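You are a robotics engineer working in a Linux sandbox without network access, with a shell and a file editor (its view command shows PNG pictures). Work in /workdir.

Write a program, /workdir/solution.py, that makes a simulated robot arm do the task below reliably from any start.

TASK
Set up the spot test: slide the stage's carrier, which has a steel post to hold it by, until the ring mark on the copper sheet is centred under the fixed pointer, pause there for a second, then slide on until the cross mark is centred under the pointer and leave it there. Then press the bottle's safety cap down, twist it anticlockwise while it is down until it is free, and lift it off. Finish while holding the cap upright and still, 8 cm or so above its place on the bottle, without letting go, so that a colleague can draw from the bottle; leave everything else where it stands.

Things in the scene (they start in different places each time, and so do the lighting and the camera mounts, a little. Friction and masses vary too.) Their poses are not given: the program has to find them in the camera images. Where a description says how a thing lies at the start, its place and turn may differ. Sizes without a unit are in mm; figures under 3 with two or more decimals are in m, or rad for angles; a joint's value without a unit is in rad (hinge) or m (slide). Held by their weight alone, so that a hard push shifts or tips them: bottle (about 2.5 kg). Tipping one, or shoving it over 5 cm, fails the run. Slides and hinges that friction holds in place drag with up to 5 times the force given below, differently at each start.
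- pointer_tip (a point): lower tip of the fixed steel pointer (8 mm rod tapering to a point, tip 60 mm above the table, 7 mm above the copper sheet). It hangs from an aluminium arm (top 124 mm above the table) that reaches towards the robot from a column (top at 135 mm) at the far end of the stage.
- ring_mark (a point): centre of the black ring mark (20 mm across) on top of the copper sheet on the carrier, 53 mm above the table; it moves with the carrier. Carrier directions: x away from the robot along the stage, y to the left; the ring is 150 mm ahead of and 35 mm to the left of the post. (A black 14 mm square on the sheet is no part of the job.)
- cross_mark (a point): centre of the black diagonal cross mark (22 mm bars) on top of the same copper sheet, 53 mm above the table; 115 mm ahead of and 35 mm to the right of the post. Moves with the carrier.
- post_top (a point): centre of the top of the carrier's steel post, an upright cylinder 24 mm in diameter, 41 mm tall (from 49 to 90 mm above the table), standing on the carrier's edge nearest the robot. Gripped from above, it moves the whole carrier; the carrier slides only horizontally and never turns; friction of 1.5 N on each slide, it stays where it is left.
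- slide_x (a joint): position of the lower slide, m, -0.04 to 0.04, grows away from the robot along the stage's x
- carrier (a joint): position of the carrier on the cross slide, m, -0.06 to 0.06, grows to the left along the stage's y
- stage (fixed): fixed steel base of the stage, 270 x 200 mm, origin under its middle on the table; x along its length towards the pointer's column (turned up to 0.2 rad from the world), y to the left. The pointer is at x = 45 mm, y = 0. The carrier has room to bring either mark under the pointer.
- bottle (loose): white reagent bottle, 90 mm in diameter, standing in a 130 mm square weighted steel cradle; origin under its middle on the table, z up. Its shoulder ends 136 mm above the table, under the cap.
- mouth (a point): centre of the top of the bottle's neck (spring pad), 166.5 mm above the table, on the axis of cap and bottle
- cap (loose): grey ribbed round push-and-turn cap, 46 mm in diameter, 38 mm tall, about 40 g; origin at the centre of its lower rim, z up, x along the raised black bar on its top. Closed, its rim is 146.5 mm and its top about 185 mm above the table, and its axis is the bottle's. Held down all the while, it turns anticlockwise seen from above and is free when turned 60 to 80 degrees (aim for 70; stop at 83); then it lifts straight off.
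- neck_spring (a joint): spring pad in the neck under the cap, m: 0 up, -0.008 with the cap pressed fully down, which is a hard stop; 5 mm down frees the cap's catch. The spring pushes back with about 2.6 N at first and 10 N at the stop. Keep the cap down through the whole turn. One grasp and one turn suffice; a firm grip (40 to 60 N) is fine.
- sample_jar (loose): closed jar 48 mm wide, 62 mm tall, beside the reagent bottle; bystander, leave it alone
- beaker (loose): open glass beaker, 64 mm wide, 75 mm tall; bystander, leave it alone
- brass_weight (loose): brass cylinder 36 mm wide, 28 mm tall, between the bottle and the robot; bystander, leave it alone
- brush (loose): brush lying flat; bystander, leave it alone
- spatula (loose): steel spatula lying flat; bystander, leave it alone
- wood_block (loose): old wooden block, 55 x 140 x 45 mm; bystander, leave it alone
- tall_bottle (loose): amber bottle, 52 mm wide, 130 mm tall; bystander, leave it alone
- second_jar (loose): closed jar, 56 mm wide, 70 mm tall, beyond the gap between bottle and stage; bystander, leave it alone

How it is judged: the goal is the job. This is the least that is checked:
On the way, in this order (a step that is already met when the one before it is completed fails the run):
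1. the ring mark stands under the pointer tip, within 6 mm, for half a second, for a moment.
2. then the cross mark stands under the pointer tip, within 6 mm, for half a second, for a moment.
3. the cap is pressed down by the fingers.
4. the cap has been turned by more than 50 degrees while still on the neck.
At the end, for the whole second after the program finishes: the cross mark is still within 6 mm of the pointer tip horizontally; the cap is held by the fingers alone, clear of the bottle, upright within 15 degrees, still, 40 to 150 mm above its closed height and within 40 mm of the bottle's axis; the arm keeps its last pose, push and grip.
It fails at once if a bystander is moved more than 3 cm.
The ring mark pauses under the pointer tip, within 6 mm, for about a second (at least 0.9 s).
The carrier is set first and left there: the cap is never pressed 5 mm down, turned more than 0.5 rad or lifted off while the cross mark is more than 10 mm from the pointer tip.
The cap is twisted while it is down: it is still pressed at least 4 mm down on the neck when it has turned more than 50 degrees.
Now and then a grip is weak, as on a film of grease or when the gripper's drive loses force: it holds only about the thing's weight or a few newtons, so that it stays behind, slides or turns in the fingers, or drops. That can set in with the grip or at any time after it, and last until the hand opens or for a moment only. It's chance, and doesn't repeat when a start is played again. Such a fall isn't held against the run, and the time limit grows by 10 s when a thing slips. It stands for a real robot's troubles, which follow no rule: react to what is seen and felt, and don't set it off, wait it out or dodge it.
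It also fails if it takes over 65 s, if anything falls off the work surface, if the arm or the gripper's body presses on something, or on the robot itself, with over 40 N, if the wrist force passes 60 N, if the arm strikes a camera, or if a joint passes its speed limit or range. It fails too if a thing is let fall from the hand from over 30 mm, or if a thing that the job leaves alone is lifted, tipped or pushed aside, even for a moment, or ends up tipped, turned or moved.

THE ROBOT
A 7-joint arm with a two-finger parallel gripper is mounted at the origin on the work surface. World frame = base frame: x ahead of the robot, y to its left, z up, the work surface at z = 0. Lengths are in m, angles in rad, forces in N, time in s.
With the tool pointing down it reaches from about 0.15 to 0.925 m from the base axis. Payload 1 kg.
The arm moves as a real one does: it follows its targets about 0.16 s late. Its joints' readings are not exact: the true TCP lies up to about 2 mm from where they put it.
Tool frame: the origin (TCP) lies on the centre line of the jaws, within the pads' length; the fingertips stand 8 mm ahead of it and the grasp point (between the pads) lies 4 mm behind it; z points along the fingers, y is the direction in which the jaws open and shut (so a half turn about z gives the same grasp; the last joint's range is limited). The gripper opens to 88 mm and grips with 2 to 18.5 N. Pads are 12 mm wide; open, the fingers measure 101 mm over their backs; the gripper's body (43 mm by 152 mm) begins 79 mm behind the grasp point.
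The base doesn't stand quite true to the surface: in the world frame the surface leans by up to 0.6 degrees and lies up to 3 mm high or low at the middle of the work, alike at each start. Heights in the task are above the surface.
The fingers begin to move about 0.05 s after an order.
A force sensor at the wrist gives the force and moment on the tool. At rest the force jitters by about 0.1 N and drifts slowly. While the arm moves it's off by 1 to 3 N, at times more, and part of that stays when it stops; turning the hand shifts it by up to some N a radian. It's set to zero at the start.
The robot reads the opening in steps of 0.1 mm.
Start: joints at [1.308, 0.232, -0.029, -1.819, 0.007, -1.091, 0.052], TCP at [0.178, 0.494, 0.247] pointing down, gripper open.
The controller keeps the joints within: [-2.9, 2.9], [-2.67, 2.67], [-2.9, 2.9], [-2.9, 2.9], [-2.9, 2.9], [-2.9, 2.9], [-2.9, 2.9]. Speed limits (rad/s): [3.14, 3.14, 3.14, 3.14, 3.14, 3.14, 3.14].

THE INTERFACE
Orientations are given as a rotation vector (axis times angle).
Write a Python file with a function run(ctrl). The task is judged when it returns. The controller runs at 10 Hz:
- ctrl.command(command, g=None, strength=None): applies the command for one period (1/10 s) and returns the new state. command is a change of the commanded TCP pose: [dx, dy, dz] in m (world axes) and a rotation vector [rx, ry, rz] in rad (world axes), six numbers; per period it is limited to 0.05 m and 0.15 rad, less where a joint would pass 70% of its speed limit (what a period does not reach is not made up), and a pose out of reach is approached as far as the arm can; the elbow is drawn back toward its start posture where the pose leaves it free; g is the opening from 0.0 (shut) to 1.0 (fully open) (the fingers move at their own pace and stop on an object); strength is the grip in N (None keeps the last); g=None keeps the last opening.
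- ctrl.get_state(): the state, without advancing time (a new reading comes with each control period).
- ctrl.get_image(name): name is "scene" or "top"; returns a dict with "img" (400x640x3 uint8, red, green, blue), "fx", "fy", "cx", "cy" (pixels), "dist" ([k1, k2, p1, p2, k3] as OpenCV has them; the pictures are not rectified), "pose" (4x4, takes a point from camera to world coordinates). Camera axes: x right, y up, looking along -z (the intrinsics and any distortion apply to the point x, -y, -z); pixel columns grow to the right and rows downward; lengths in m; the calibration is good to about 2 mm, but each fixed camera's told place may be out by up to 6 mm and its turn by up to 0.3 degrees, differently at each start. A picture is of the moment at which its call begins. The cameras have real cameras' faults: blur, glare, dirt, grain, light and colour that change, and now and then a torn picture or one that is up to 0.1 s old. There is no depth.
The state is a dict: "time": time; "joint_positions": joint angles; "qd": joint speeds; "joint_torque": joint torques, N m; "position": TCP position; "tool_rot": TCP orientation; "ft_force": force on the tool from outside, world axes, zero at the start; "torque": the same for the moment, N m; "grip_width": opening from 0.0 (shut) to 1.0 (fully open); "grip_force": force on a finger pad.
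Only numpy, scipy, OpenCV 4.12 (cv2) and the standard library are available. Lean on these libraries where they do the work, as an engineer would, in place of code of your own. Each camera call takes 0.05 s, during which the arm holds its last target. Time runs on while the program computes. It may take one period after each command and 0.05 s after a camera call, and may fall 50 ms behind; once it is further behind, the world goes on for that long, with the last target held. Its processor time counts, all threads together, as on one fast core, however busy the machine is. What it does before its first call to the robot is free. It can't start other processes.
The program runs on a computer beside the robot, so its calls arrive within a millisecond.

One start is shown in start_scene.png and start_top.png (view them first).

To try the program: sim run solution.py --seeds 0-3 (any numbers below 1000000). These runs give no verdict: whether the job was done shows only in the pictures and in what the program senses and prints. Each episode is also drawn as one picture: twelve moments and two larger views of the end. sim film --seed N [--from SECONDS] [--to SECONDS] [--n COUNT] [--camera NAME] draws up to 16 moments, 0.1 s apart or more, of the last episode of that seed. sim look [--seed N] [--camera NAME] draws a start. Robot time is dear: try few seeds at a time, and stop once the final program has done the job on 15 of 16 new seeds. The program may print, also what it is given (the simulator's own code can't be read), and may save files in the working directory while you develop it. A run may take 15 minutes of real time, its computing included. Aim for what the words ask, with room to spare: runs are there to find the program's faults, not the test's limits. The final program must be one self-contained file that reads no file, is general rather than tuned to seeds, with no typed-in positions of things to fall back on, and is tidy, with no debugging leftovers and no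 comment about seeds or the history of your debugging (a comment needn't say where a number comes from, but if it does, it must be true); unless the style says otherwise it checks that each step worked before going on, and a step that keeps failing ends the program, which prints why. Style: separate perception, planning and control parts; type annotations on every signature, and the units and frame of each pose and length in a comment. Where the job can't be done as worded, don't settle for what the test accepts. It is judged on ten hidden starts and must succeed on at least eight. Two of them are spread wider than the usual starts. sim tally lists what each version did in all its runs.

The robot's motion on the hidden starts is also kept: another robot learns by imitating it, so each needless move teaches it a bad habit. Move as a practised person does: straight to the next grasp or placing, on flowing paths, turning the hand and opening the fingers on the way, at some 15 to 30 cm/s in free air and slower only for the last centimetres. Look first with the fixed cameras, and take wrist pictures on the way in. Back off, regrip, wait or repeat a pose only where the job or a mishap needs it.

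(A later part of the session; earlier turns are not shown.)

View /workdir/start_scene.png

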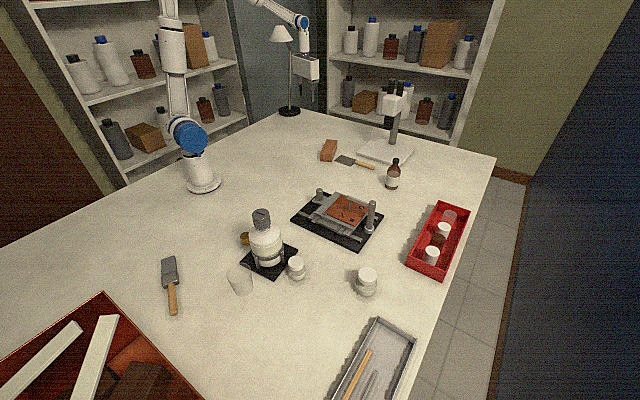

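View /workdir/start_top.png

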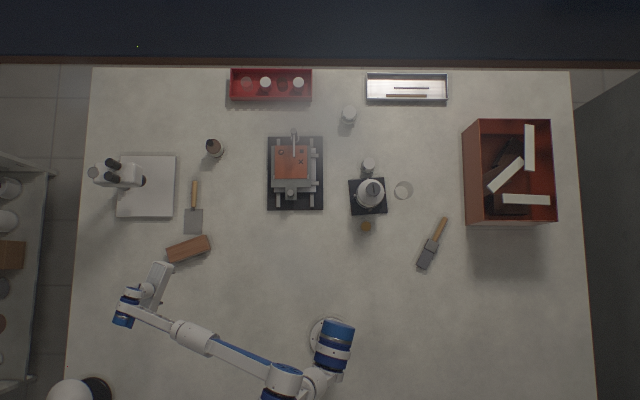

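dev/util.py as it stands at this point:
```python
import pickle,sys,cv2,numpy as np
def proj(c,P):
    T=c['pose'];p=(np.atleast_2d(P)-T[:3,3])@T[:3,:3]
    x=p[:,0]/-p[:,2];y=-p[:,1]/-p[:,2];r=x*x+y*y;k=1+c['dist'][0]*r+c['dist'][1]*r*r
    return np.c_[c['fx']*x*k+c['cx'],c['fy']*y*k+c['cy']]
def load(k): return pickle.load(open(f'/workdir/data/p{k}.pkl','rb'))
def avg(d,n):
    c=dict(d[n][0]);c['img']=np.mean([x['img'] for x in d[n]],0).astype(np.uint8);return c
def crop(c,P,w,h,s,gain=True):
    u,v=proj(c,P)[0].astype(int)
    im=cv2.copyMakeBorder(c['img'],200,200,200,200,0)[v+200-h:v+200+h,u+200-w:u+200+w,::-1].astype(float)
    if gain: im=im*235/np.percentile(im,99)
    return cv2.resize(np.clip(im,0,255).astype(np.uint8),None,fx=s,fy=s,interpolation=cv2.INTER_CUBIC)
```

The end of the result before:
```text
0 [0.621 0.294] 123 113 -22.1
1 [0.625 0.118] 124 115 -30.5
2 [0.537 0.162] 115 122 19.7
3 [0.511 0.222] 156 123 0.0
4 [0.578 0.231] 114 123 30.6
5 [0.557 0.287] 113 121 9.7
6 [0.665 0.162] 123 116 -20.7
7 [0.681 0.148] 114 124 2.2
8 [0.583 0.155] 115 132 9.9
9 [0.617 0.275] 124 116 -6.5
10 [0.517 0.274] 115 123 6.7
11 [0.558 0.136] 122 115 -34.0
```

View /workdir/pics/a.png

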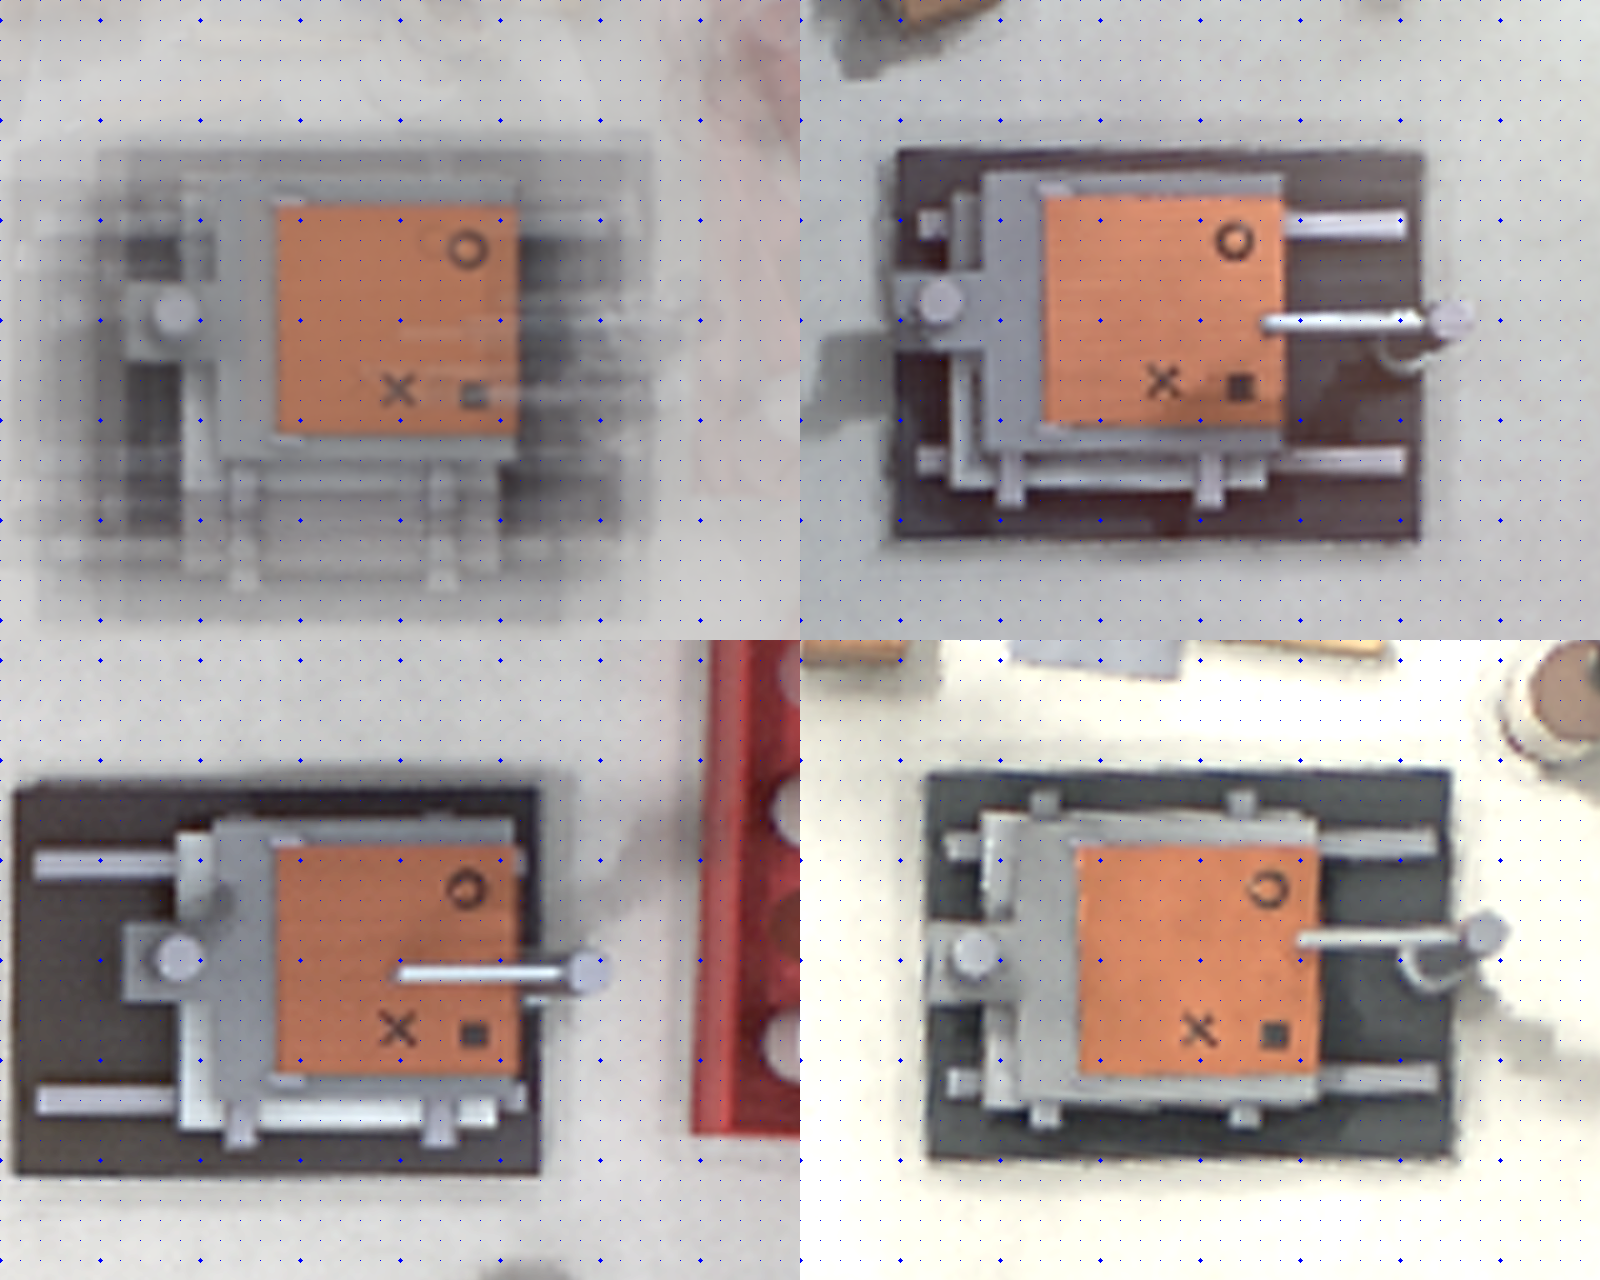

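```bash
cd /workdir; cat > dev/v4.py <<'E'
from util import *
from scipy.spatial.transform import Rotation as R
# mean picture of the hand and shoulder over all starts, on planes fixed to the robot
def plane(c,o,ex,ey,w,h,res):
    a,b=np.meshgrid(np.arange(-w,w,res),np.arange(h,-h,-res))
    P=np.array(o)+a.reshape(-1,1)*ex+b.reshape(-1,1)*ey
    uv=proj(c,P).reshape(*a.shape,2).astype(np.float32)
    r=cv2.remap(c['img'],uv[...,0],uv[...,1],cv2.INTER_CUBIC).astype(np.float32)
    return r*230/np.percentile(r,98,axis=(0,1))
def stack(L):
    m=np.mean(L,0)
    for it in range(3):
        g=lambda x:cv2.GaussianBlur(x.mean(2).astype(np.float32),(0,0),2)
        sh=[]
        for x in L:
            s=cv2.matchTemplate(g(x),g(m)[50:-50,50:-50],cv2.TM_CCOEFF_NORMED);sh.append(np.array(cv2.minMaxLoc(s)[3])-50)
        sh=np.array(sh,float);sh-=sh.mean(0)
        m=np.mean([cv2.warpAffine(x,np.array([[1,0,-s[0]],[0,1,-s[1]]]),x.shape[1::-1],borderMode=1) for x,s in zip(L,sh)],0)
    print((sh/2).round(1).tolist(),sh.std(0)/2)
    im=np.clip(m,0,255).astype(np.uint8)[...,::-1].copy()
    for x in range(0,600,20):
        for y in range(0,600,20): cv2.circle(im,(x,y),2 if (x)%100==0 and (y)%100==0 else 0,(0,0,255),-1)
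    return im
D=[load(k) for k in range(12)];s=D[0]['state'];Rm=R.from_rotvec(s['tool_rot']).as_matrix();p=s['position']
z=np.array([0,0,1.]);x=np.array([1.,0,0]);y=np.array([0,1.,0])
S=[avg(d,'scene') for d in D];T=[avg(d,'top') for d in D]
print(Rm)
v=np.array([.94,-.46,0]);v/=np.linalg.norm(v);lat=np.cross(z,v)
q=s['joint_positions'][0];e1=np.array([np.cos(q),np.sin(q),0]);e2=np.cross(z,e1)
ims=[stack([plane(c,p+.1*z-Rm[:,0]*.0215,Rm[:,1],z,.15,.15,.0005) for c in S]),
stack([plane(c,p+.1*z+Rm[:,1]*.05,Rm[:,0],z,.15,.15,.0005) for c in S]),
stack([plane(c,p+.17*z,Rm[:,0],-Rm[:,1],.15,.15,.0005) for c in T]),
stack([plane(c,.1*z,lat,z,.15,.15,.0005) for c in S]),
stack([plane(c,.25*z-.1*e2,e1,z,.15,.15,.0005) for c in S]),
stack([plane(c,.25*z,e1,e2,.15,.15,.0005) for c in T])]
cv2.imwrite('pics/a.png',np.vstack([np.hstack(ims[:3]),np.hstack(ims[3:])]))
E
python3 dev/v4.py
```

View /workdir/pics/a.png

```text
[[ 3.38936352e-01  9.40809181e-01 -4.83484702e-04]
 [ 9.40808606e-01 -3.38936682e-01 -1.04522959e-03]
 [-1.14723229e-03 -1.00600266e-04 -9.99999337e-01]]
[[2.0, -11.0], [3.0, -2.0], [-1.0, 3.0], [-1.0, 5.0], [-6.5, -3.0], [-2.0, 1.0], [4.0, -1.5], [11.0, 8.5], [-4.5, 1.0], [-2.0, -2.5], [9.5, -2.5], [-13.0, 4.5]] [6.33593696 4.80649878]
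[[1.1, -10.5], [4.1, -1.0], [-3.4, 2.5], [0.6, 5.0], [-0.9, -4.0], [-2.4, 0.0], [3.1, -0.5], [6.6, 11.5], [-3.9, -0.5], [-0.9, -3.5], [4.1, -0.5], [-7.9, 1.0]] [3.9255219  5.03925562]
[[5.0, 3.6], [2.0, 7.1], [7.0, -6.9], [-4.5, 1.6], [0.0, -0.9], [-0.5, 1.6], [-4.0, 0.6], [-2.5, 0.6], [-4.0, -5.9], [4.5, 7.6], [0.0, -1.4], [-3.5, -7.4]] [3.7553203 4.7162544]
[[-2.2, -13.3], [-0.7, 0.7], [0.3, 6.7], [-4.2, 4.7], [-0.2, -6.3], [-3.7, -1.3], [-0.2, 0.2], [9.3, 14.2], [0.3, -2.3], [-0.2, 0.2], [4.8, 0.2], [-3.7, -3.8]] [3.65338504 6.50146885]
[[-2.0, -13.6], [3.0, 0.4], [-1.5, 6.9], [-1.5, 3.4], [0.5, -6.1], [-3.5, -2.1], [0.5, 0.9], [4.0, 16.9], [-1.5, -3.1], [1.5, -0.1], [5.0, -0.1], [-4.0, -3.6]] [2.76479605 7.04105027]
[[3.2, 4.1], [1.7, 6.6], [7.7, -6.9], [-6.3, 1.1], [1.7, -3.9], [0.2, -1.9], [-3.3, 3.1], [-1.8, 0.6], [-3.8, 1.1], [3.2, 5.6], [1.2, -1.9], [-3.3, -7.9]] [3.72118559 4.43999343]
```

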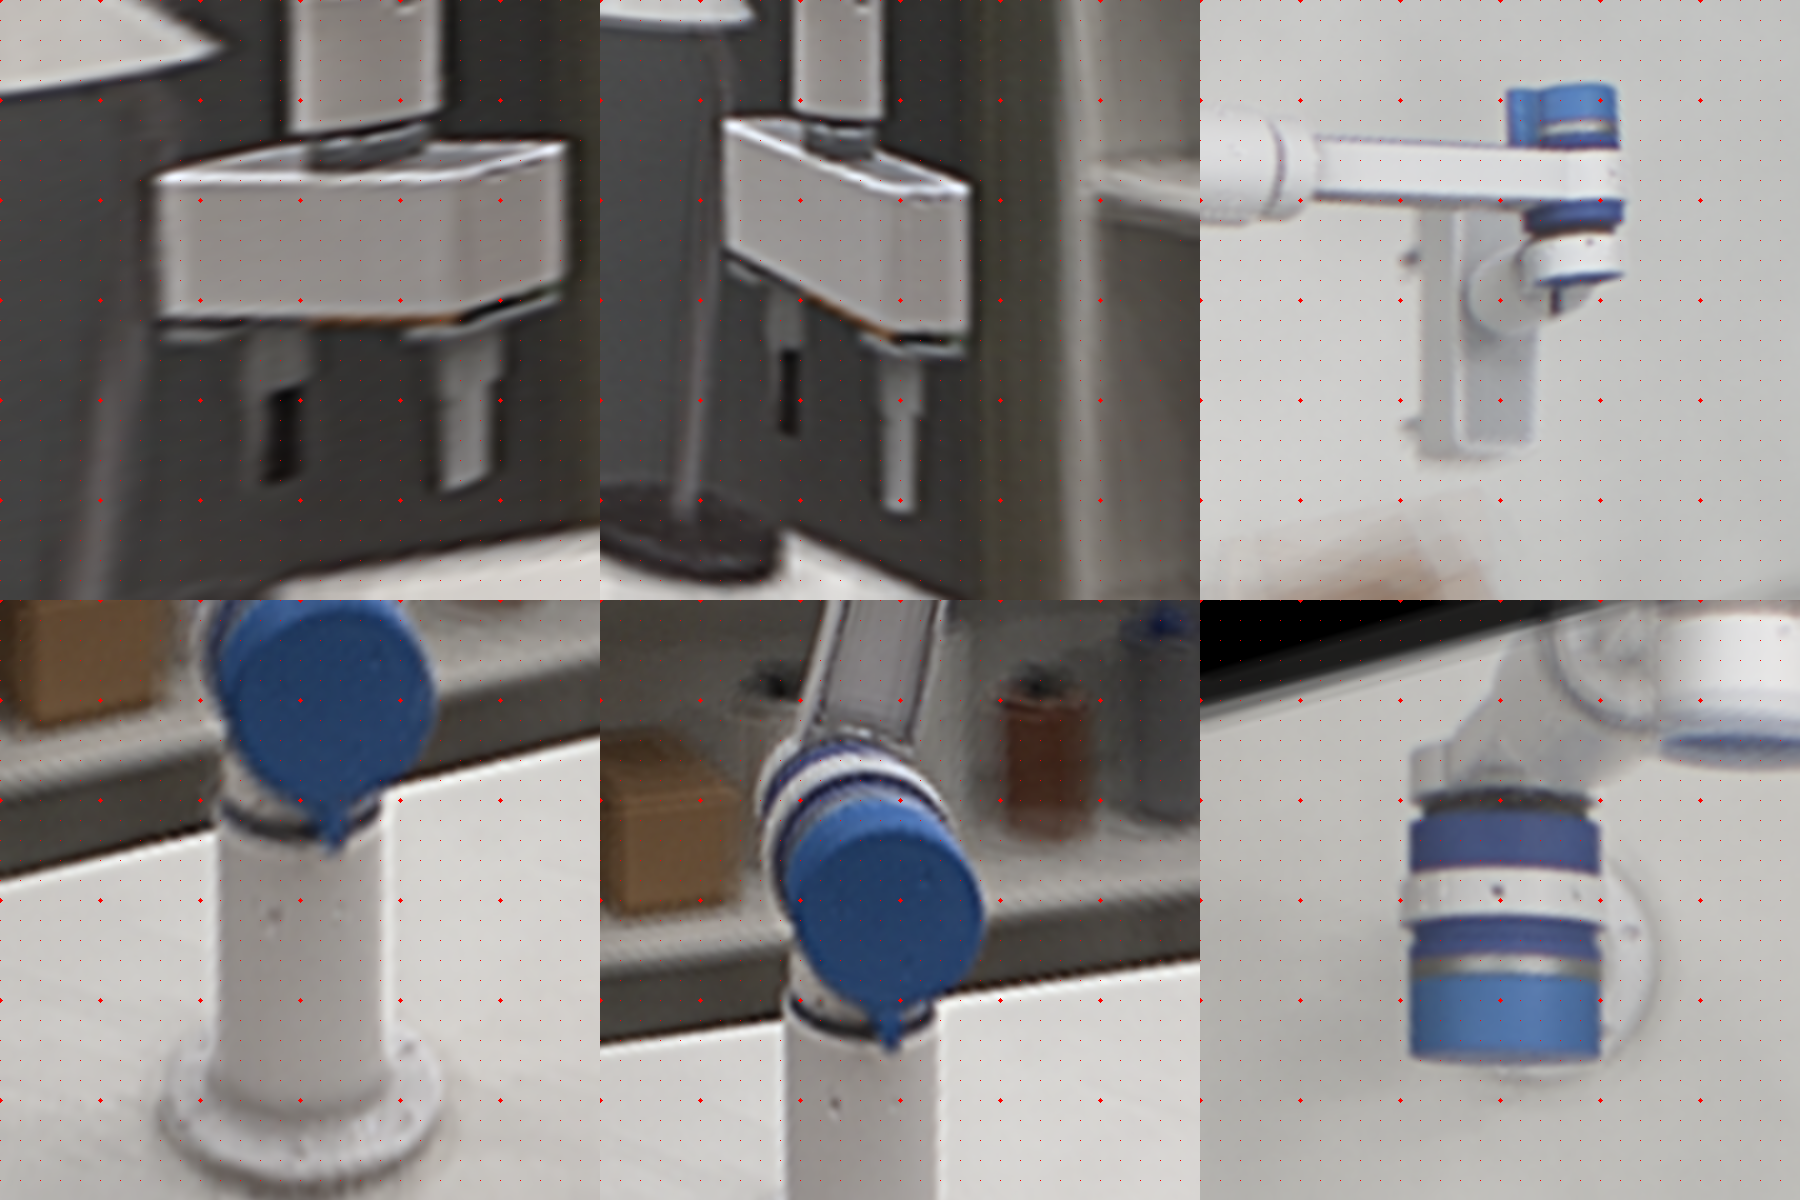

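```bash
cd /workdir; cat > dev/perc.py <<'E'
from __future__ import annotations

from dataclasses import dataclass, field
from typing import Any, Callable

import cv2
import numpy as np
from numpy.typing import ArrayLike, NDArray
from scipy.optimize import least_squares
from scipy.spatial.transform import Rotation

Array = NDArray[np.float64]
State = dict[str, Any]
cv2.setNumThreads(1)


class StepFailed(Exception):
    """A step of the job could not be done; the message says why."""


def frame(position: ArrayLike, rotvec: ArrayLike) -> Array:
    """4x4 pose from a position (m) and a rotation vector (rad)."""
    pose = np.eye(4)
    pose[:3, :3] = cv2.Rodrigues(np.array(rotvec, float))[0]
    pose[:3, 3] = position
    return pose


def flat_frame(x: float, y: float, yaw: float = 0.0) -> Array:
    return frame((x, y, 0.0), (0.0, 0.0, yaw))


def carry(pose: Array, points: ArrayLike) -> Array:
    return np.asarray(points) @ pose[:3, :3].T + pose[:3, 3]


def prism(section: Array, low: float, high: float) -> Array:
    return np.vstack([np.c_[section, np.full(len(section), z)] for z in (low, high)])


def box(x: float, y: float, length: float, width: float, low: float, high: float) -> Array:
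    corners = np.array([(1, 1), (-1, 1), (-1, -1), (1, -1)]) * (length / 2, width / 2)
    return prism(corners + (x, y), low, high)


def cylinder(x: float, y: float, diameter: float, low: float, high: float) -> Array:
    angles = np.linspace(0, 2 * np.pi, 32, endpoint=False)
    return prism(np.c_[np.cos(angles), np.sin(angles)] * diameter / 2 + (x, y), low, high)


@dataclass
class Solid:
    body: str
    look: str | None
    corners: Array

DIM=dict(base_h=.012,sheet_x=.115,sheet_l=.12,sheet_w=.115,sheet_y=0.,col_x=.12,col_d=.023,cradle_h=.010,cap_top=.185,cap_d=.046,
  hand_lo=.090,hand_hi=.162,hand_w=.043,hand_l=.152,hand_r=.006,sh_z=.245,sh_d=.096,sh_end=.08,sh_in=.04,ped_d=.082,ped_hi=.16,sq_x=.153,sq_y=-.038,base_l=.27,base_w=.2,cr_l=.13)
def solids(d=DIM):
    r=d['hand_r']
    hand=np.vstack([cylinder(sx*(d['hand_w']/2-r),sy*(d['hand_l']/2-r),2*r,-d['hand_hi'],-d['hand_lo'])[::4] for sx in(1,-1) for sy in (1,-1)])
    return [
    Solid('hand',None,cylinder(0,0,.06,-.3,-.165)),
    Solid('hand',None,box(0,0,.043,.152,-.083,-.082)),
    Solid('hand','any',hand),
    Solid('shoulder','blue',cylinder(0,d['sh_z'],d['sh_d'],d['sh_in'],d['sh_end'])[:,[0,2,1]]*(1,-1,1)),
    Solid('shoulder',None,cylinder(0,d['sh_z'],.1,-.05,d['sh_in'])[:,[0,2,1]]*(1,-1,1)),
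    Solid('shoulder',None,cylinder(0,0,.09,.14,.2)),
    Solid('bottle','dark',cylinder(0,0,d['cap_d'],.1465,d['cap_top'])),
    Solid('bottle',None,np.vstack([cylinder(0,0,.092,.01,.118),cylinder(0,0,.04,.136,.136),cylinder(0,0,.108,.01,.06)])),
    Solid('bottle','dark',box(0,0,d['cr_l'],d['cr_l'],0,d['cradle_h'])),
    Solid('stage',None,box(.08,0,.08,.009,.115,.124)),
    Solid('stage','any',cylinder(d['col_x'],0,d['col_d'],.03,.135)),
    Solid('stage',None,cylinder(d['col_x'],0,.034,.012,.03)),
    Solid('stage',None,cylinder(.045,0,.008,.06,.12)),
    Solid('carrier','any',cylinder(0,0,.024,.049,.09)),
    Solid('carrier','copper',box(d['sheet_x'],d['sheet_y'],d['sheet_l'],d['sheet_w'],.053,.053)),
    Solid('carrier',None,box(.1,0,.15,.14,.04,.049)),
    Solid('carrier',None,box(0,0,.046,.04,.04,.049)),
    Solid('stage','dark',box(0,0,d['base_l'],d['base_w'],0,d['base_h'])),
    ]
SOLIDS=solids()

class View:
    def __init__(self, name: str, shots: list[dict[str, Any]]) -> None:
        shot = shots[0]
        self.name = name
        self.told = shot["pose"] @ np.diag([1.0, -1.0, -1.0, 1.0])
        self.focal = np.array([shot["fx"], shot["fy"]])
        self.centre = np.array([shot["cx"], shot["cy"]])
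        self.dist = np.asarray(shot["dist"], float)
        pictures = [s["img"].astype(np.float32) for s in shots]
        pictures = [p * (128 / p[::8, ::8].mean(axis=(0, 1))).astype(np.float32) for p in pictures]
        if len(pictures)==3:
            a,b,c=pictures
            image=np.maximum(np.minimum(a,b),np.minimum(np.maximum(a,b),c))
        else: image=pictures[0]
        u,v=self.project(self.told,[[.5,0,0]])[0].astype(int)
        white=np.percentile(image[max(v-60,0):v+60:3,u-90:u+90:3],60,axis=(0,1)).astype(np.float32)
        self.image=image/white
        self._slopes={}

    def project(self, pose: Array, points: ArrayLike) -> Array:
        local = (np.asarray(points) - pose[:3, 3]) @ pose[:3, :3]
        ray = local[:, :2] / local[:, 2:]
        r2 = (ray**2).sum(axis=1, keepdims=True)
        k1, k2, _, _, k3 = self.dist
        return ray * (1 + r2 * (k1 + r2 * (k2 + r2 * k3))) * self.focal + self.centre

    def feature(self, look):
        mix={'dark':(-1/3,-1/3,-1/3),'any':(1/3,1/3,1/3),'copper':(1,0,-1),'blue':(-1,0,1)}[look]
        return cv2.transform(self.image,np.array([mix],np.float32))

    def slope(self, look):
        if look not in self._slopes:
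            f=cv2.GaussianBlur(self.feature(look),(0,0),0.7)
            self._slopes[look]=np.dstack([cv2.Scharr(f,-1,1,0),cv2.Scharr(f,-1,0,1)])/-32
        return self._slopes[look]

    def contrast(self, look, pixels, normals):
        """pixels (n,m,2), normals (n,2)"""
        g=cv2.remap(self.slope(look),pixels.astype(np.float32),None,cv2.INTER_CUBIC)
        s=np.einsum('nmk,nk->nm',g,normals)
        return np.abs(s) if look=='any' else s


@dataclass
class Outline:
    solid: Solid
    points: Array
    pixels: Array
    normals: Array


def outlines(view, camera, poses, solids, step=2.0):
    covered=np.zeros(view.image.shape[:2],np.uint8)
    cv2.rectangle(covered,(0,0),(covered.shape[1]-1,covered.shape[0]-1),1,8)
    found=[]
    for solid in solids:
        if solid.body not in poses: continue
        px=view.project(camera,carry(poses[solid.body],solid.corners))
        hull=cv2.convexHull(px.astype(np.float32),returnPoints=False)[:,0]
        if solid.look:
            loop=np.r_[hull,hull[0]]
            sides=np.diff(px[loop],axis=0)
            lengths=np.linalg.norm(sides,axis=1)+1e-9
            along=np.r_[0,np.cumsum(lengths)]
            at=np.arange(step/2,along[-1],step)
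            i=np.searchsorted(along,at)-1
            share=((at-along[i])/lengths[i])[:,None]
            points=solid.corners[loop[i]]*(1-share)+solid.corners[loop[i+1]]*share
            pixels=view.project(camera,carry(poses[solid.body],points))
            normals=sides[i][:,::-1]*(1,-1)/lengths[i,None]
            u,v=np.clip(np.round(pixels).astype(int),0,(covered.shape[1]-1,covered.shape[0]-1)).T
            seen=covered[v,u]==0
            if seen.sum()>=4: found.append(Outline(solid,points[seen],pixels[seen],normals[seen]))
        polygon=np.round(px[hull]*16).astype(np.int32)
        cv2.fillConvexPoly(covered,polygon,1,shift=4)
        cv2.polylines(covered,[polygon],True,1,2,shift=4)
    return found


def best_shift(view, lines, reach, step=1.0):
    ticks=np.arange(-reach,reach+step/2,step)
    shifts=np.stack(np.meshgrid(ticks,ticks),-1).reshape(-1,2)
    score=sum(np.tanh(view.contrast(l.solid.look,l.pixels[:,None]+shifts,l.normals)/.08).sum(axis=0) for l in lines)
    best=np.argmax(score)
    return shifts[best],score[best]/sum(len(l.points) for l in lines)


@dataclass
class Sighting:
    view: View
    body: str
    points: Array
    pixels: Array
    normals: Array
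    weights: Array
    line: Any=None


def sight(view, lines, body, reach):
    lines=[l for l in lines if l.solid.body==body]
    if not lines: return []
    shift=best_shift(view,lines,reach)[0] if reach else np.zeros(2)
    offsets=np.arange(-2,2.1,.5)
    out=[]
    for l in lines:
        start=l.pixels+shift
        c=view.contrast(l.solid.look,start[:,None]+offsets[:,None]*l.normals[:,None],l.normals)
        peak=np.argmax(c*np.exp(-offsets**2/8),axis=1)
        rows=np.arange(len(c));k=np.clip(peak,1,len(offsets)-2)
        a,b,d=c[rows,k-1],c[rows,k],c[rows,k+1]
        bend=a-2*b+d
        sub=(a-d)/(2*np.minimum(bend,-1e-6))
        good=(b>.02)&(bend<0)&(np.abs(sub)<1)
        px=start+(offsets[k]+.5*sub)[:,None]*l.normals
        out.append(Sighting(view,body,l.points[good],px[good],l.normals[good],np.tanh(b[good]/.1),l))
    return out

SL=dict(scene=slice(0,6),top=slice(6,12),table=slice(12,15),stage=slice(15,18),carrier=slice(18,20),bottle=slice(20,23),hand=slice(23,26))
SPREAD=np.r_[[.004]*3,[.003]*3,[.004]*3,[.003]*3,.002,.005,.005,[np.inf]*8,[.001]*3]
def camera(x,view):
    e=x[SL[view.name]];T=frame(view.told[:3,3]+e[:3],e[3:]);T[:3,:3]=T[:3,:3]@view.told[:3,:3];return T
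def bodies(x,state):
    t=x[SL['table']]
    table=frame((.5,0,t[0]),(t[1],t[2],0))@flat_frame(-.5,0)
    stage=table@flat_frame(*x[SL['stage']])
    return dict(stage=stage,carrier=stage@flat_frame(*x[SL['carrier']]),bottle=table@flat_frame(*x[SL['bottle']]),
      hand=frame(state['position']+x[SL['hand']],state['tool_rot']),shoulder=flat_frame(0,0,state['joint_positions'][0]))
def misses(x,sights,state):
    P=bodies(x,state);C={s.view.name:camera(x,s.view) for s in {s.view.name:s for s in sights}.values()}
    return [((s.view.project(C[s.view.name],carry(P[s.body],s.points))-s.pixels)*s.normals).sum(1) for s in sights]
def adjust(x,sights,state):
    w=np.concatenate([s.weights for s in sights])
    def res(x):
        r=np.concatenate(misses(x,sights,state))
        return np.r_[w*np.arcsinh(r/.3)*.3/.6, x/SPREAD]
    return least_squares(res,x,x_scale=1e-3,method='lm',xtol=1e-4,ftol=1e-3).x

def plan_view(view,picture,height,cell=.004):
    xs,ys=np.meshgrid(np.arange(.15,.95,cell),np.arange(-.65,.65,cell))
    px=view.project(view.told,np.c_[xs.ravel(),ys.ravel(),np.full(xs.size,height)])
    return cv2.remap(picture,px.reshape(*xs.shape,2).astype(np.float32),None,cv2.INTER_LINEAR,borderMode=cv2.BORDER_REPLICATE),np.dstack([xs,ys])
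def peaks(score,places,count):
    top=score==cv2.dilate(score,np.ones((21,21)))
    return places[top][np.argsort(-score[top])[:count]]
def slide_to_fit(view,pose,solids,reach,step=1.):
    lines=outlines(view,view.told,{s.body:pose for s in solids},solids,3.)
    if not lines: return pose[:2,3],-1.
    shift,score=best_shift(view,lines,reach,step)
    px=view.project(view.told,pose[:3,3]+np.array([[0,0,.03],[.01,0,.03],[0,.01,.03]]))
    return pose[:2,3]+.01*np.linalg.solve((px[1:]-px[0]).T,shift),score
def disc(d,size=49,cell=.004):
    r=np.hypot(*(np.indices((size,size))-size//2))*cell
    m=(r<d/2).astype(np.float32);return m/m.sum()
def find_stage(top):
    sheet,base=[s for s in SOLIDS if s.look=='copper'],SOLIDS[-1:]
    pic,places=plan_view(top,np.clip(top.feature('copper'),0,.5),.053)
    score=cv2.filter2D(pic,-1,1.6*disc(.115)-1.6*disc(.19))
    cands=[]
    for place in peaks(score,places,3):
        fits=[(*slide_to_fit(top,flat_frame(*place,yaw)@flat_frame(-.115,0),sheet,3),yaw) for yaw in np.arange(-.78,.79,.06)]
        post,s1,yaw=max(fits,key=lambda f:f[1])
        mid=flat_frame(*post,yaw)@flat_frame(.115,0)
        for turn in (0,-np.sign(yaw)*np.pi/2):
            car=mid@flat_frame(0,0,turn)@flat_frame(-.115,0)
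            xy,s2=slide_to_fit(top,car@flat_frame(.085,0),base,21,1.5)
            off=(np.linalg.inv(flat_frame(*xy,yaw+turn))@car)[:2,3]
            cands.append((s1+s2,np.r_[xy,yaw+turn,off]))
    cands.sort(key=lambda c:-c[0])
    return cands[0][1],[round(c[0],2) for c in cands[:3]]
def find_bottle(top):
    parts=[s for s in SOLIDS if s.body=='bottle']
    pic,places=plan_view(top,np.log(np.clip(top.feature('any'),.2,1.)),.01)
    score=cv2.filter2D(pic,-1,disc(.19)-2*disc(.14)+disc(.09))
    fits=[(*slide_to_fit(top,flat_frame(*place,yaw),parts,6,1.5),yaw) for place in peaks(score,places,6) for yaw in np.arange(-.78,.78,.13)]
    xy,s,yaw=max(fits,key=lambda f:f[1])
    return np.r_[xy,yaw],[round(max(f[1] for f in fits[i:i+12]),2) for i in range(0,len(fits),12)]
def survey(views,state,solids=None,x=None,use=('stage','carrier','bottle','hand','shoulder')):
    solids=solids or SOLIDS;info=None
    plan=(0,)
    if x is None:
        x=np.zeros(26)
        x[15:20],a=find_stage(views[1]);x[20:23],b=find_bottle(views[1]);info=(a,b);plan=(9,2,0)
    for reach in plan:
        sights=[]
        for v in views:
            lines=outlines(v,camera(x,v),bodies(x,state),solids)
            for b in use: sights+=sight(v,lines,b,reach if v.name=='scene' or b in('hand','shoulder') else min(reach,3))
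        x=adjust(x,sights,state)
    return x,sights,info
E
cat > dev/t1.py <<'E'
import time,sys
from util import *
from perc import *
np.set_printoptions(precision=1,suppress=True,linewidth=200)
def draw(v,x,S,state,P,w,h,s=5):
    u,vv=v.project(v.told,[P])[0].astype(int)
    im=cv2.copyMakeBorder(v.image,200,200,200,200,0)[vv+200-h:vv+200+h,u+200-w:u+200+w,::-1]
    im=cv2.resize(np.clip(im*200,0,255).astype(np.uint8),None,fx=s,fy=s,interpolation=cv2.INTER_CUBIC)
    f=lambda p:tuple(np.round((p-(u-w,vv-h)+.5)*s-.5).astype(int).tolist())
    for l in outlines(v,camera(x,v),bodies(x,state),SOLIDS):
        for p in l.pixels: cv2.circle(im,f(p),1,(0,0,255),-1)
    for q in S:
        if q.view is v:
            for p in q.pixels: cv2.circle(im,f(p),1,(0,255,0),-1)
    return im
if __name__=='__main__':
  rows=[]
  for k in range(12):
    d=load(k);t=time.process_time();V=[View(n,d[n][:3]) for n in('scene','top')]
    x,S,info=survey(V,d['state']);t=time.process_time()-t
    print(k,round(t,2),np.array(info[0]).round(2).tolist(),np.array(info[1]).round(2).tolist());print('   ',x*1000)
    B=bodies(x,d['state'])
    if k in (0,2,4,8):
      rows.append(np.hstack([draw(v,x,S,d['state'],P,w,45,4) for v in V for P,w in((B['stage'][:3,3]+(0,0,.04),55),(B['bottle'][:3,3]+(0,0,.08),30),((0,0,.22),20),(B['hand'][:3,3]+(0,0,.1),25))]))
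  cv2.imwrite('pics/a.png',np.vstack(rows))
E
OMP_NUM_THREADS=1 python3 dev/t1.py
```

View /workdir/pics/a.png

```text
0 0.3 [1.55, 1.3, 1.06] [0.34, 0.86, 0.21, 0.3, 0.39, 0.29]
    [   1.9    0.5    1.9   -4.     3.2   -0.7   -1.    -3.4    2.1    0.5    2.9   -2.4    5.2    2.     4.   552.5  262.2 -381.6  -68.3   48.2  469.5 -118.5  342.8   -0.4    0.8    0.3]
1 0.29 [1.75, 1.34, 0.98] [0.88, 0.34, 0.43, 0.35, 0.42, 0.18]
    [   5.6   -3.5    9.2   -1.9    4.8    0.8   -0.8   -1.8    4.4    1.     4.8   -1.5    4.8    3.2    0.2  568.9  104.7 -535.4  -82.8   34.8  409.9 -215.7  122.6   -0.3    0.2   -0.1]
2 0.37 [1.85, 1.36, 1.11] [0.35, 0.81, 0.37, 0.2, 0.25, 0.34]
    [  -2.7    2.7    2.5   -1.2    2.    -0.8    2.6   -4.4    1.1   -3.2   -0.6   -2.8    0.3   -1.2   -0.2  533.   136.3  339.3 -103.7   11.6  512.7 -150.7 -376.3   -0.9    0.1    0.5]
3 0.31 [1.86, 1.42, 1.01] [0.8, 0.27, 0.23, 0.31, 0.4, 0.42]
    [   3.    -2.3   10.6   -0.2    5.7   -1.8    2.2    0.9    2.4    3.6    2.6   -2.     5.7   -0.6    3.3  493.5  219.8   -5.3 -118.1   12.3  638.1 -279.1 -306.4   -1.     0.1   -0.1]
4 0.28 [1.78, 1.34, 0.34] [0.34, 0.88, 0.43, 0.41, 0.23, 0.21]
    [   6.1   -0.4    3.4   -0.9    5.1   -1.     2.8   -0.2    7.9    1.4   -0.4    0.6    5.6   -0.4   -0.7  585.   194.7  533.2  -98.6   34.4  409.5 -136.3  250.    -0.    -0.1   -0.1]
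5 0.31 [1.81, 1.32, 1.04] [0.89, 0.32, 0.4, 0.18, 0.39, 0.3]
    [   2.    -0.1    6.2   -3.     3.9   -1.9    0.5   -2.2    4.9    0.6    0.7    0.5    2.2   -0.6    3.5  564.4  279.2  171.1 -121.6    8.7  429.9 -162.4  395.4   -0.3    0.2    0.5]
6 0.29 [1.77, 1.45, 1.06] [0.89, 0.33, 0.46, 0.5, 0.19, 0.41]
    [   2.1   -1.2    7.1   -1.9    4.     0.4    1.7   -0.3    1.5    2.5    2.4   -3.2    4.4   -0.2    1.   635.1  126.1 -365.3 -103.7   45.3  498.7  -97.3  -28.3   -0.6    0.7    0.3]
7 0.31 [1.83, 1.33, 1.03] [0.83, 0.31, 0.41, 0.36, 0.21, 0.42]
    [  -0.6   -1.    10.3    0.7    8.5    0.     0.9   -0.1    6.8    1.7    1.9    0.4    5.3   -1.9    1.5  626.7  140.9   42.2  -64.3    8.2  496.3 -245.3  -22.1   -0.    -0.1   -0. ]
8 0.3 [1.83, 1.32, 1.01] [0.75, 0.34, 0.32, 0.39, 0.36, 0.31]
    [   1.1   -0.8    3.7   -2.4    2.4   -1.1    0.5    1.1    2.9    2.4    0.4   -1.2    0.5   -2.5    1.3  525.5  122.6  163.9  -56.5   27.1  646.5 -251.9 -296.2   -0.6   -0.     0.5]
9 0.32 [1.72, 1.4, 1.02] [0.82, 0.36, 0.44, 0.18, 0.33, 0.34]
    [   7.2   -2.     7.5   -4.8    6.3   -0.9   -3.    -3.9    6.2    1.7    3.3   -0.1    4.7    2.6    2.1  561.9  230.  -116.   -75.5   48.6  623.6 -233.8  -52.9   -0.2    0.2    0. ]
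10 0.33 [1.88, 1.44, 0.77] [0.83, 0.35, 0.41, 0.27, 0.18, 0.4]
    [   1.1   -4.1    6.8   -3.2    7.2   -0.6    0.6   -2.6    6.2    1.2    1.1    1.2    4.5    1.2    0.3  517.2  276.9  122.3 -117.4   -3.   572.2 -100.8  266.9   -0.5   -0.1   -0.1]
11 0.33 [1.67, 1.38, 0.87] [0.34, 0.79, 0.41, 0.43, 0.19, 0.25]
    [   6.5    2.3    9.     0.4    4.4   -1.5    4.2   -0.2    4.6    1.9   -1.2   -1.3    4.6    1.5    4.1  535.4   99.2 -593.5 -114.4   49.   424.6 -135.9   94.8   -0.3   -0.1   -0.1]
```

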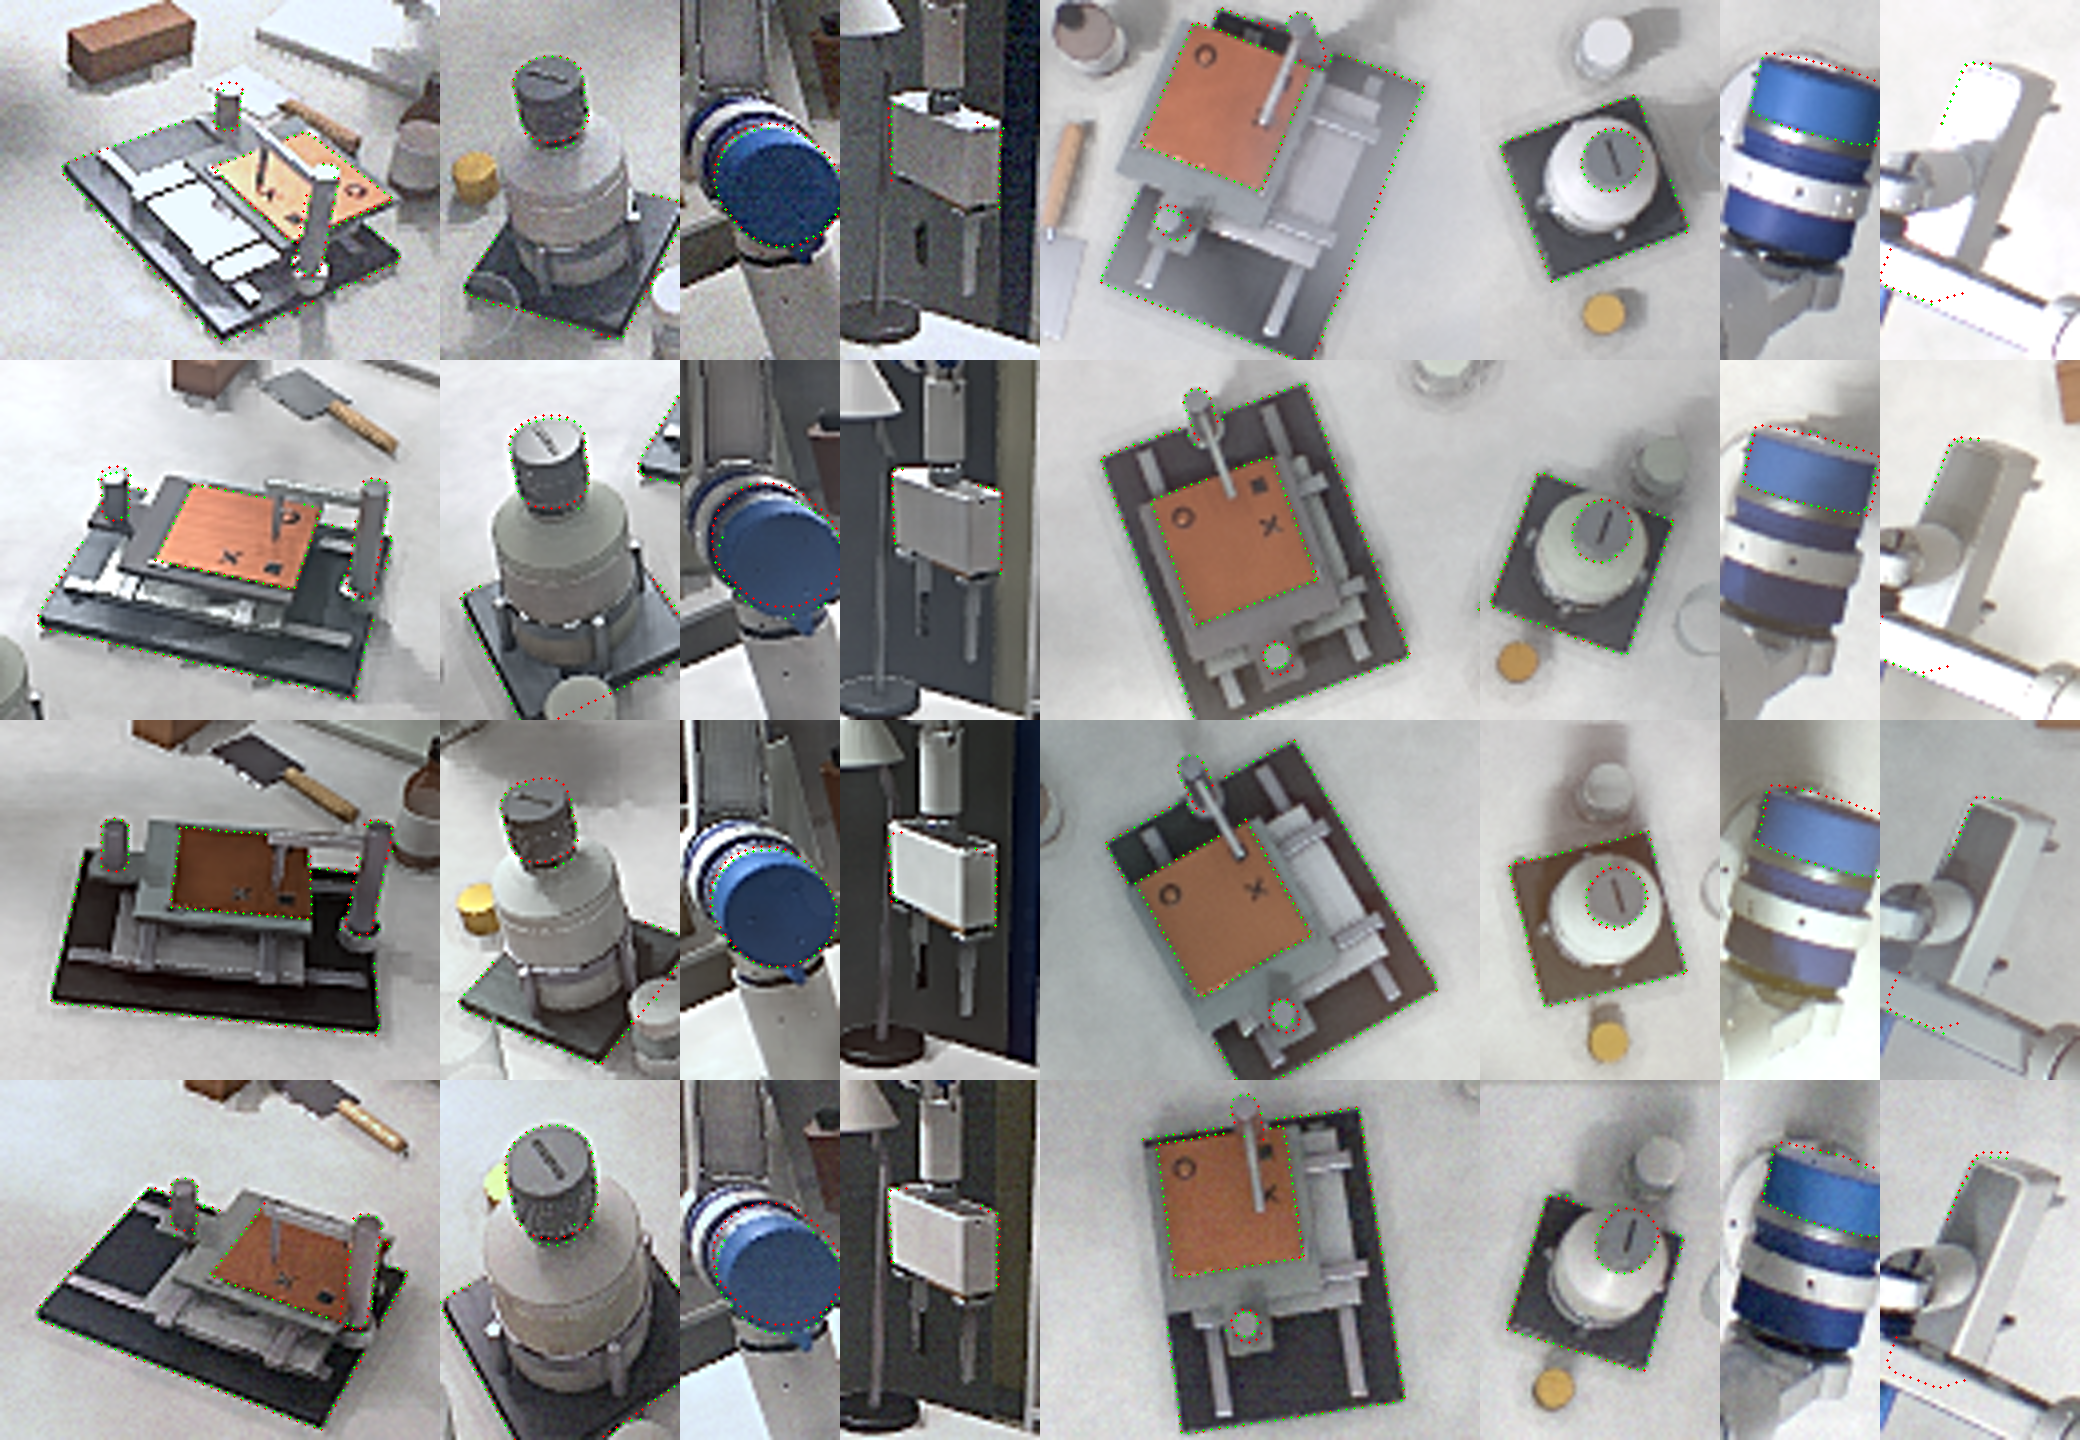

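```bash
cd /workdir; cat > dev/calib.py <<'E'
import numpy as np, pickle, os
from scipy.spatial.transform import Rotation as R
def run(ctrl):
    s=ctrl.get_state(); p=s['position'].copy(); r=R.from_rotvec(s['tool_rot']); log=[];tr=[]
    def snap():
        o={'state':ctrl.get_state(),'scene':[],'top':[]}
        for i in range(3):
            for n in('scene','top'): o[n].append(ctrl.get_image(n))
        log.append(o)
    snap()
    for q,yaw in(((.42,.33,.15),40),((.65,.2,.24),70),((.33,.1,.14),0),((.3,-.1,.26),-20),((.6,-.25,.26),40)):
        r1=R.from_euler('z',yaw,degrees=True)*R.from_euler('x',np.pi);dr=(r1*r.inv()).as_rotvec();dp=np.array(q)-p
        n=16;u=np.linspace(0,1,n+1);u=np.diff(u*u*(3-2*u))
        for a in list(u)+[0]*6:
            s=ctrl.command(np.r_[dp*a,dr*a]);p=p+dp*a;tr.append((p.copy(),s))
        r=r1;print(np.round((s['position']-p)*1e3,2),np.round(s['joint_positions'],2),s['ft_force'].round(2),s['torque'].round(3),(R.from_rotvec(s['tool_rot'])*r.inv()).as_rotvec().round(4))
        snap()
    k=len([f for f in os.listdir('/workdir/data') if f.startswith('c')])
    pickle.dump((log,tr),open(f'/workdir/data/c{k}.pkl','wb'))
E
sim run dev/calib.py --seeds 12-14
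```

```text
seed 12: ran (14.1 s)
  peaks (forces smoothed over 0.04 s; joint_speed as a share of its limit): {'wrist_N': 0.33, 'joint_speed': 0.4}
  printed:
    [0.67 1.15 0.42] [ 0.86  0.38 -0.17 -1.88  0.08 -0.89 -0.04] [-0.26  0.13 -0.  ] [-0.013 -0.009  0.022] [ 0.0009 -0.0015  0.0005]
    [0.09 0.74 0.35] [ 0.34  0.5   0.   -1.44 -0.   -1.2  -0.88] [-0.33  0.01 -0.01] [-0.014 -0.019  0.011] [ 0.001  -0.0004  0.0009]
    [0.32 0.57 0.4 ] [ 0.6   0.08 -0.22 -2.3   0.02 -0.76  0.36] [-0.33  0.35  0.24] [ 0.011 -0.005  0.005] [-0.0002 -0.0011  0.0002]
    [0.82 0.34 0.95] [ 0.17 -0.16 -0.33 -2.18 -0.06 -1.12  0.22] [-0.09  0.31  0.22] [-0.003 -0.004  0.007] [-0.0008 -0.0021  0.0001]
    [ 0.54  0.52 -0.3 ] [-0.29  0.45 -0.08 -1.48  0.04 -1.21 -1.08] [-0.31  0.31  0.01] [-0.011 -0.02   0.003] [ 0.0009 -0.0001  0.0006]
seed 13: ran (14.1 s)
  peaks (forces smoothed over 0.04 s; joint_speed as a share of its limit): {'wrist_N': 0.33, 'joint_speed': 0.4}
  printed:
    [0.67 1.15 0.41] [ 0.86  0.38 -0.17 -1.88  0.08 -0.89 -0.04] [0.37 0.52 0.32] [ 0.007  0.004 -0.014] [ 0.0009 -0.0015  0.0005]
    [0.09 0.74 0.35] [ 0.34  0.5   0.   -1.44 -0.   -1.2  -0.88] [ 0.09  0.39 -0.02] [ 0.001 -0.01   0.004] [ 0.001  -0.0004  0.0009]
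    [0.32 0.57 0.39] [ 0.6   0.08 -0.22 -2.3   0.02 -0.76  0.36] [1.02 0.56 0.25] [ 0.001 -0.006 -0.014] [-0.0002 -0.0011  0.0002]
    [0.82 0.34 0.95] [ 0.17 -0.16 -0.33 -2.18 -0.06 -1.12  0.22] [0.92 0.61 0.28] [ 0.014  0.014 -0.034] [-0.0008 -0.0021  0.0001]
    [ 0.54  0.52 -0.3 ] [-0.29  0.45 -0.08 -1.48  0.04 -1.21 -1.08] [0.56 0.54 0.08] [ 0.002 -0.007  0.006] [ 0.0009 -0.0001  0.0006]
seed 14: ran (14.1 s)
  peaks (forces smoothed over 0.04 s; joint_speed as a share of its limit): {'wrist_N': 0.33, 'joint_speed': 0.4}
  printed:
    [0.67 1.15 0.41] [ 0.86  0.38 -0.17 -1.88  0.08 -0.89 -0.04] [-0.26  0.42 -0.19] [-0.001 -0.007  0.003] [ 0.0009 -0.0015  0.0005]
    [0.08 0.74 0.35] [ 0.34  0.5   0.   -1.44 -0.   -1.2  -0.88] [-0.15  0.28 -0.18] [-0.006 -0.002 -0.003] [ 0.001  -0.0004  0.0009]
    [0.31 0.57 0.4 ] [ 0.6   0.08 -0.22 -2.3   0.02 -0.76  0.36] [-0.06 -0.11  0.1 ] [-0.005 -0.009  0.007] [-0.0002 -0.0011  0.0002]
    [0.82 0.34 0.95] [ 0.17 -0.16 -0.33 -2.18 -0.06 -1.12  0.22] [-0.19  0.3  -0.04] [-0.01   0.003  0.006] [-0.0008 -0.0021  0.0001]
    [ 0.54  0.53 -0.3 ] [-0.29  0.45 -0.08 -1.48  0.04 -1.21 -1.08] [ 0.13 -0.03 -0.21] [-0.01  -0.009  0.008] [ 0.0009 -0.0001  0.0006]
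seed 12 drawn, picture: /workdir/pics/film_15_12.png
seed 13 drawn, picture: /workdir/pics/film_15_13.png
seed 14 drawn, picture: /workdir/pics/film_15_14.png
3 run
```

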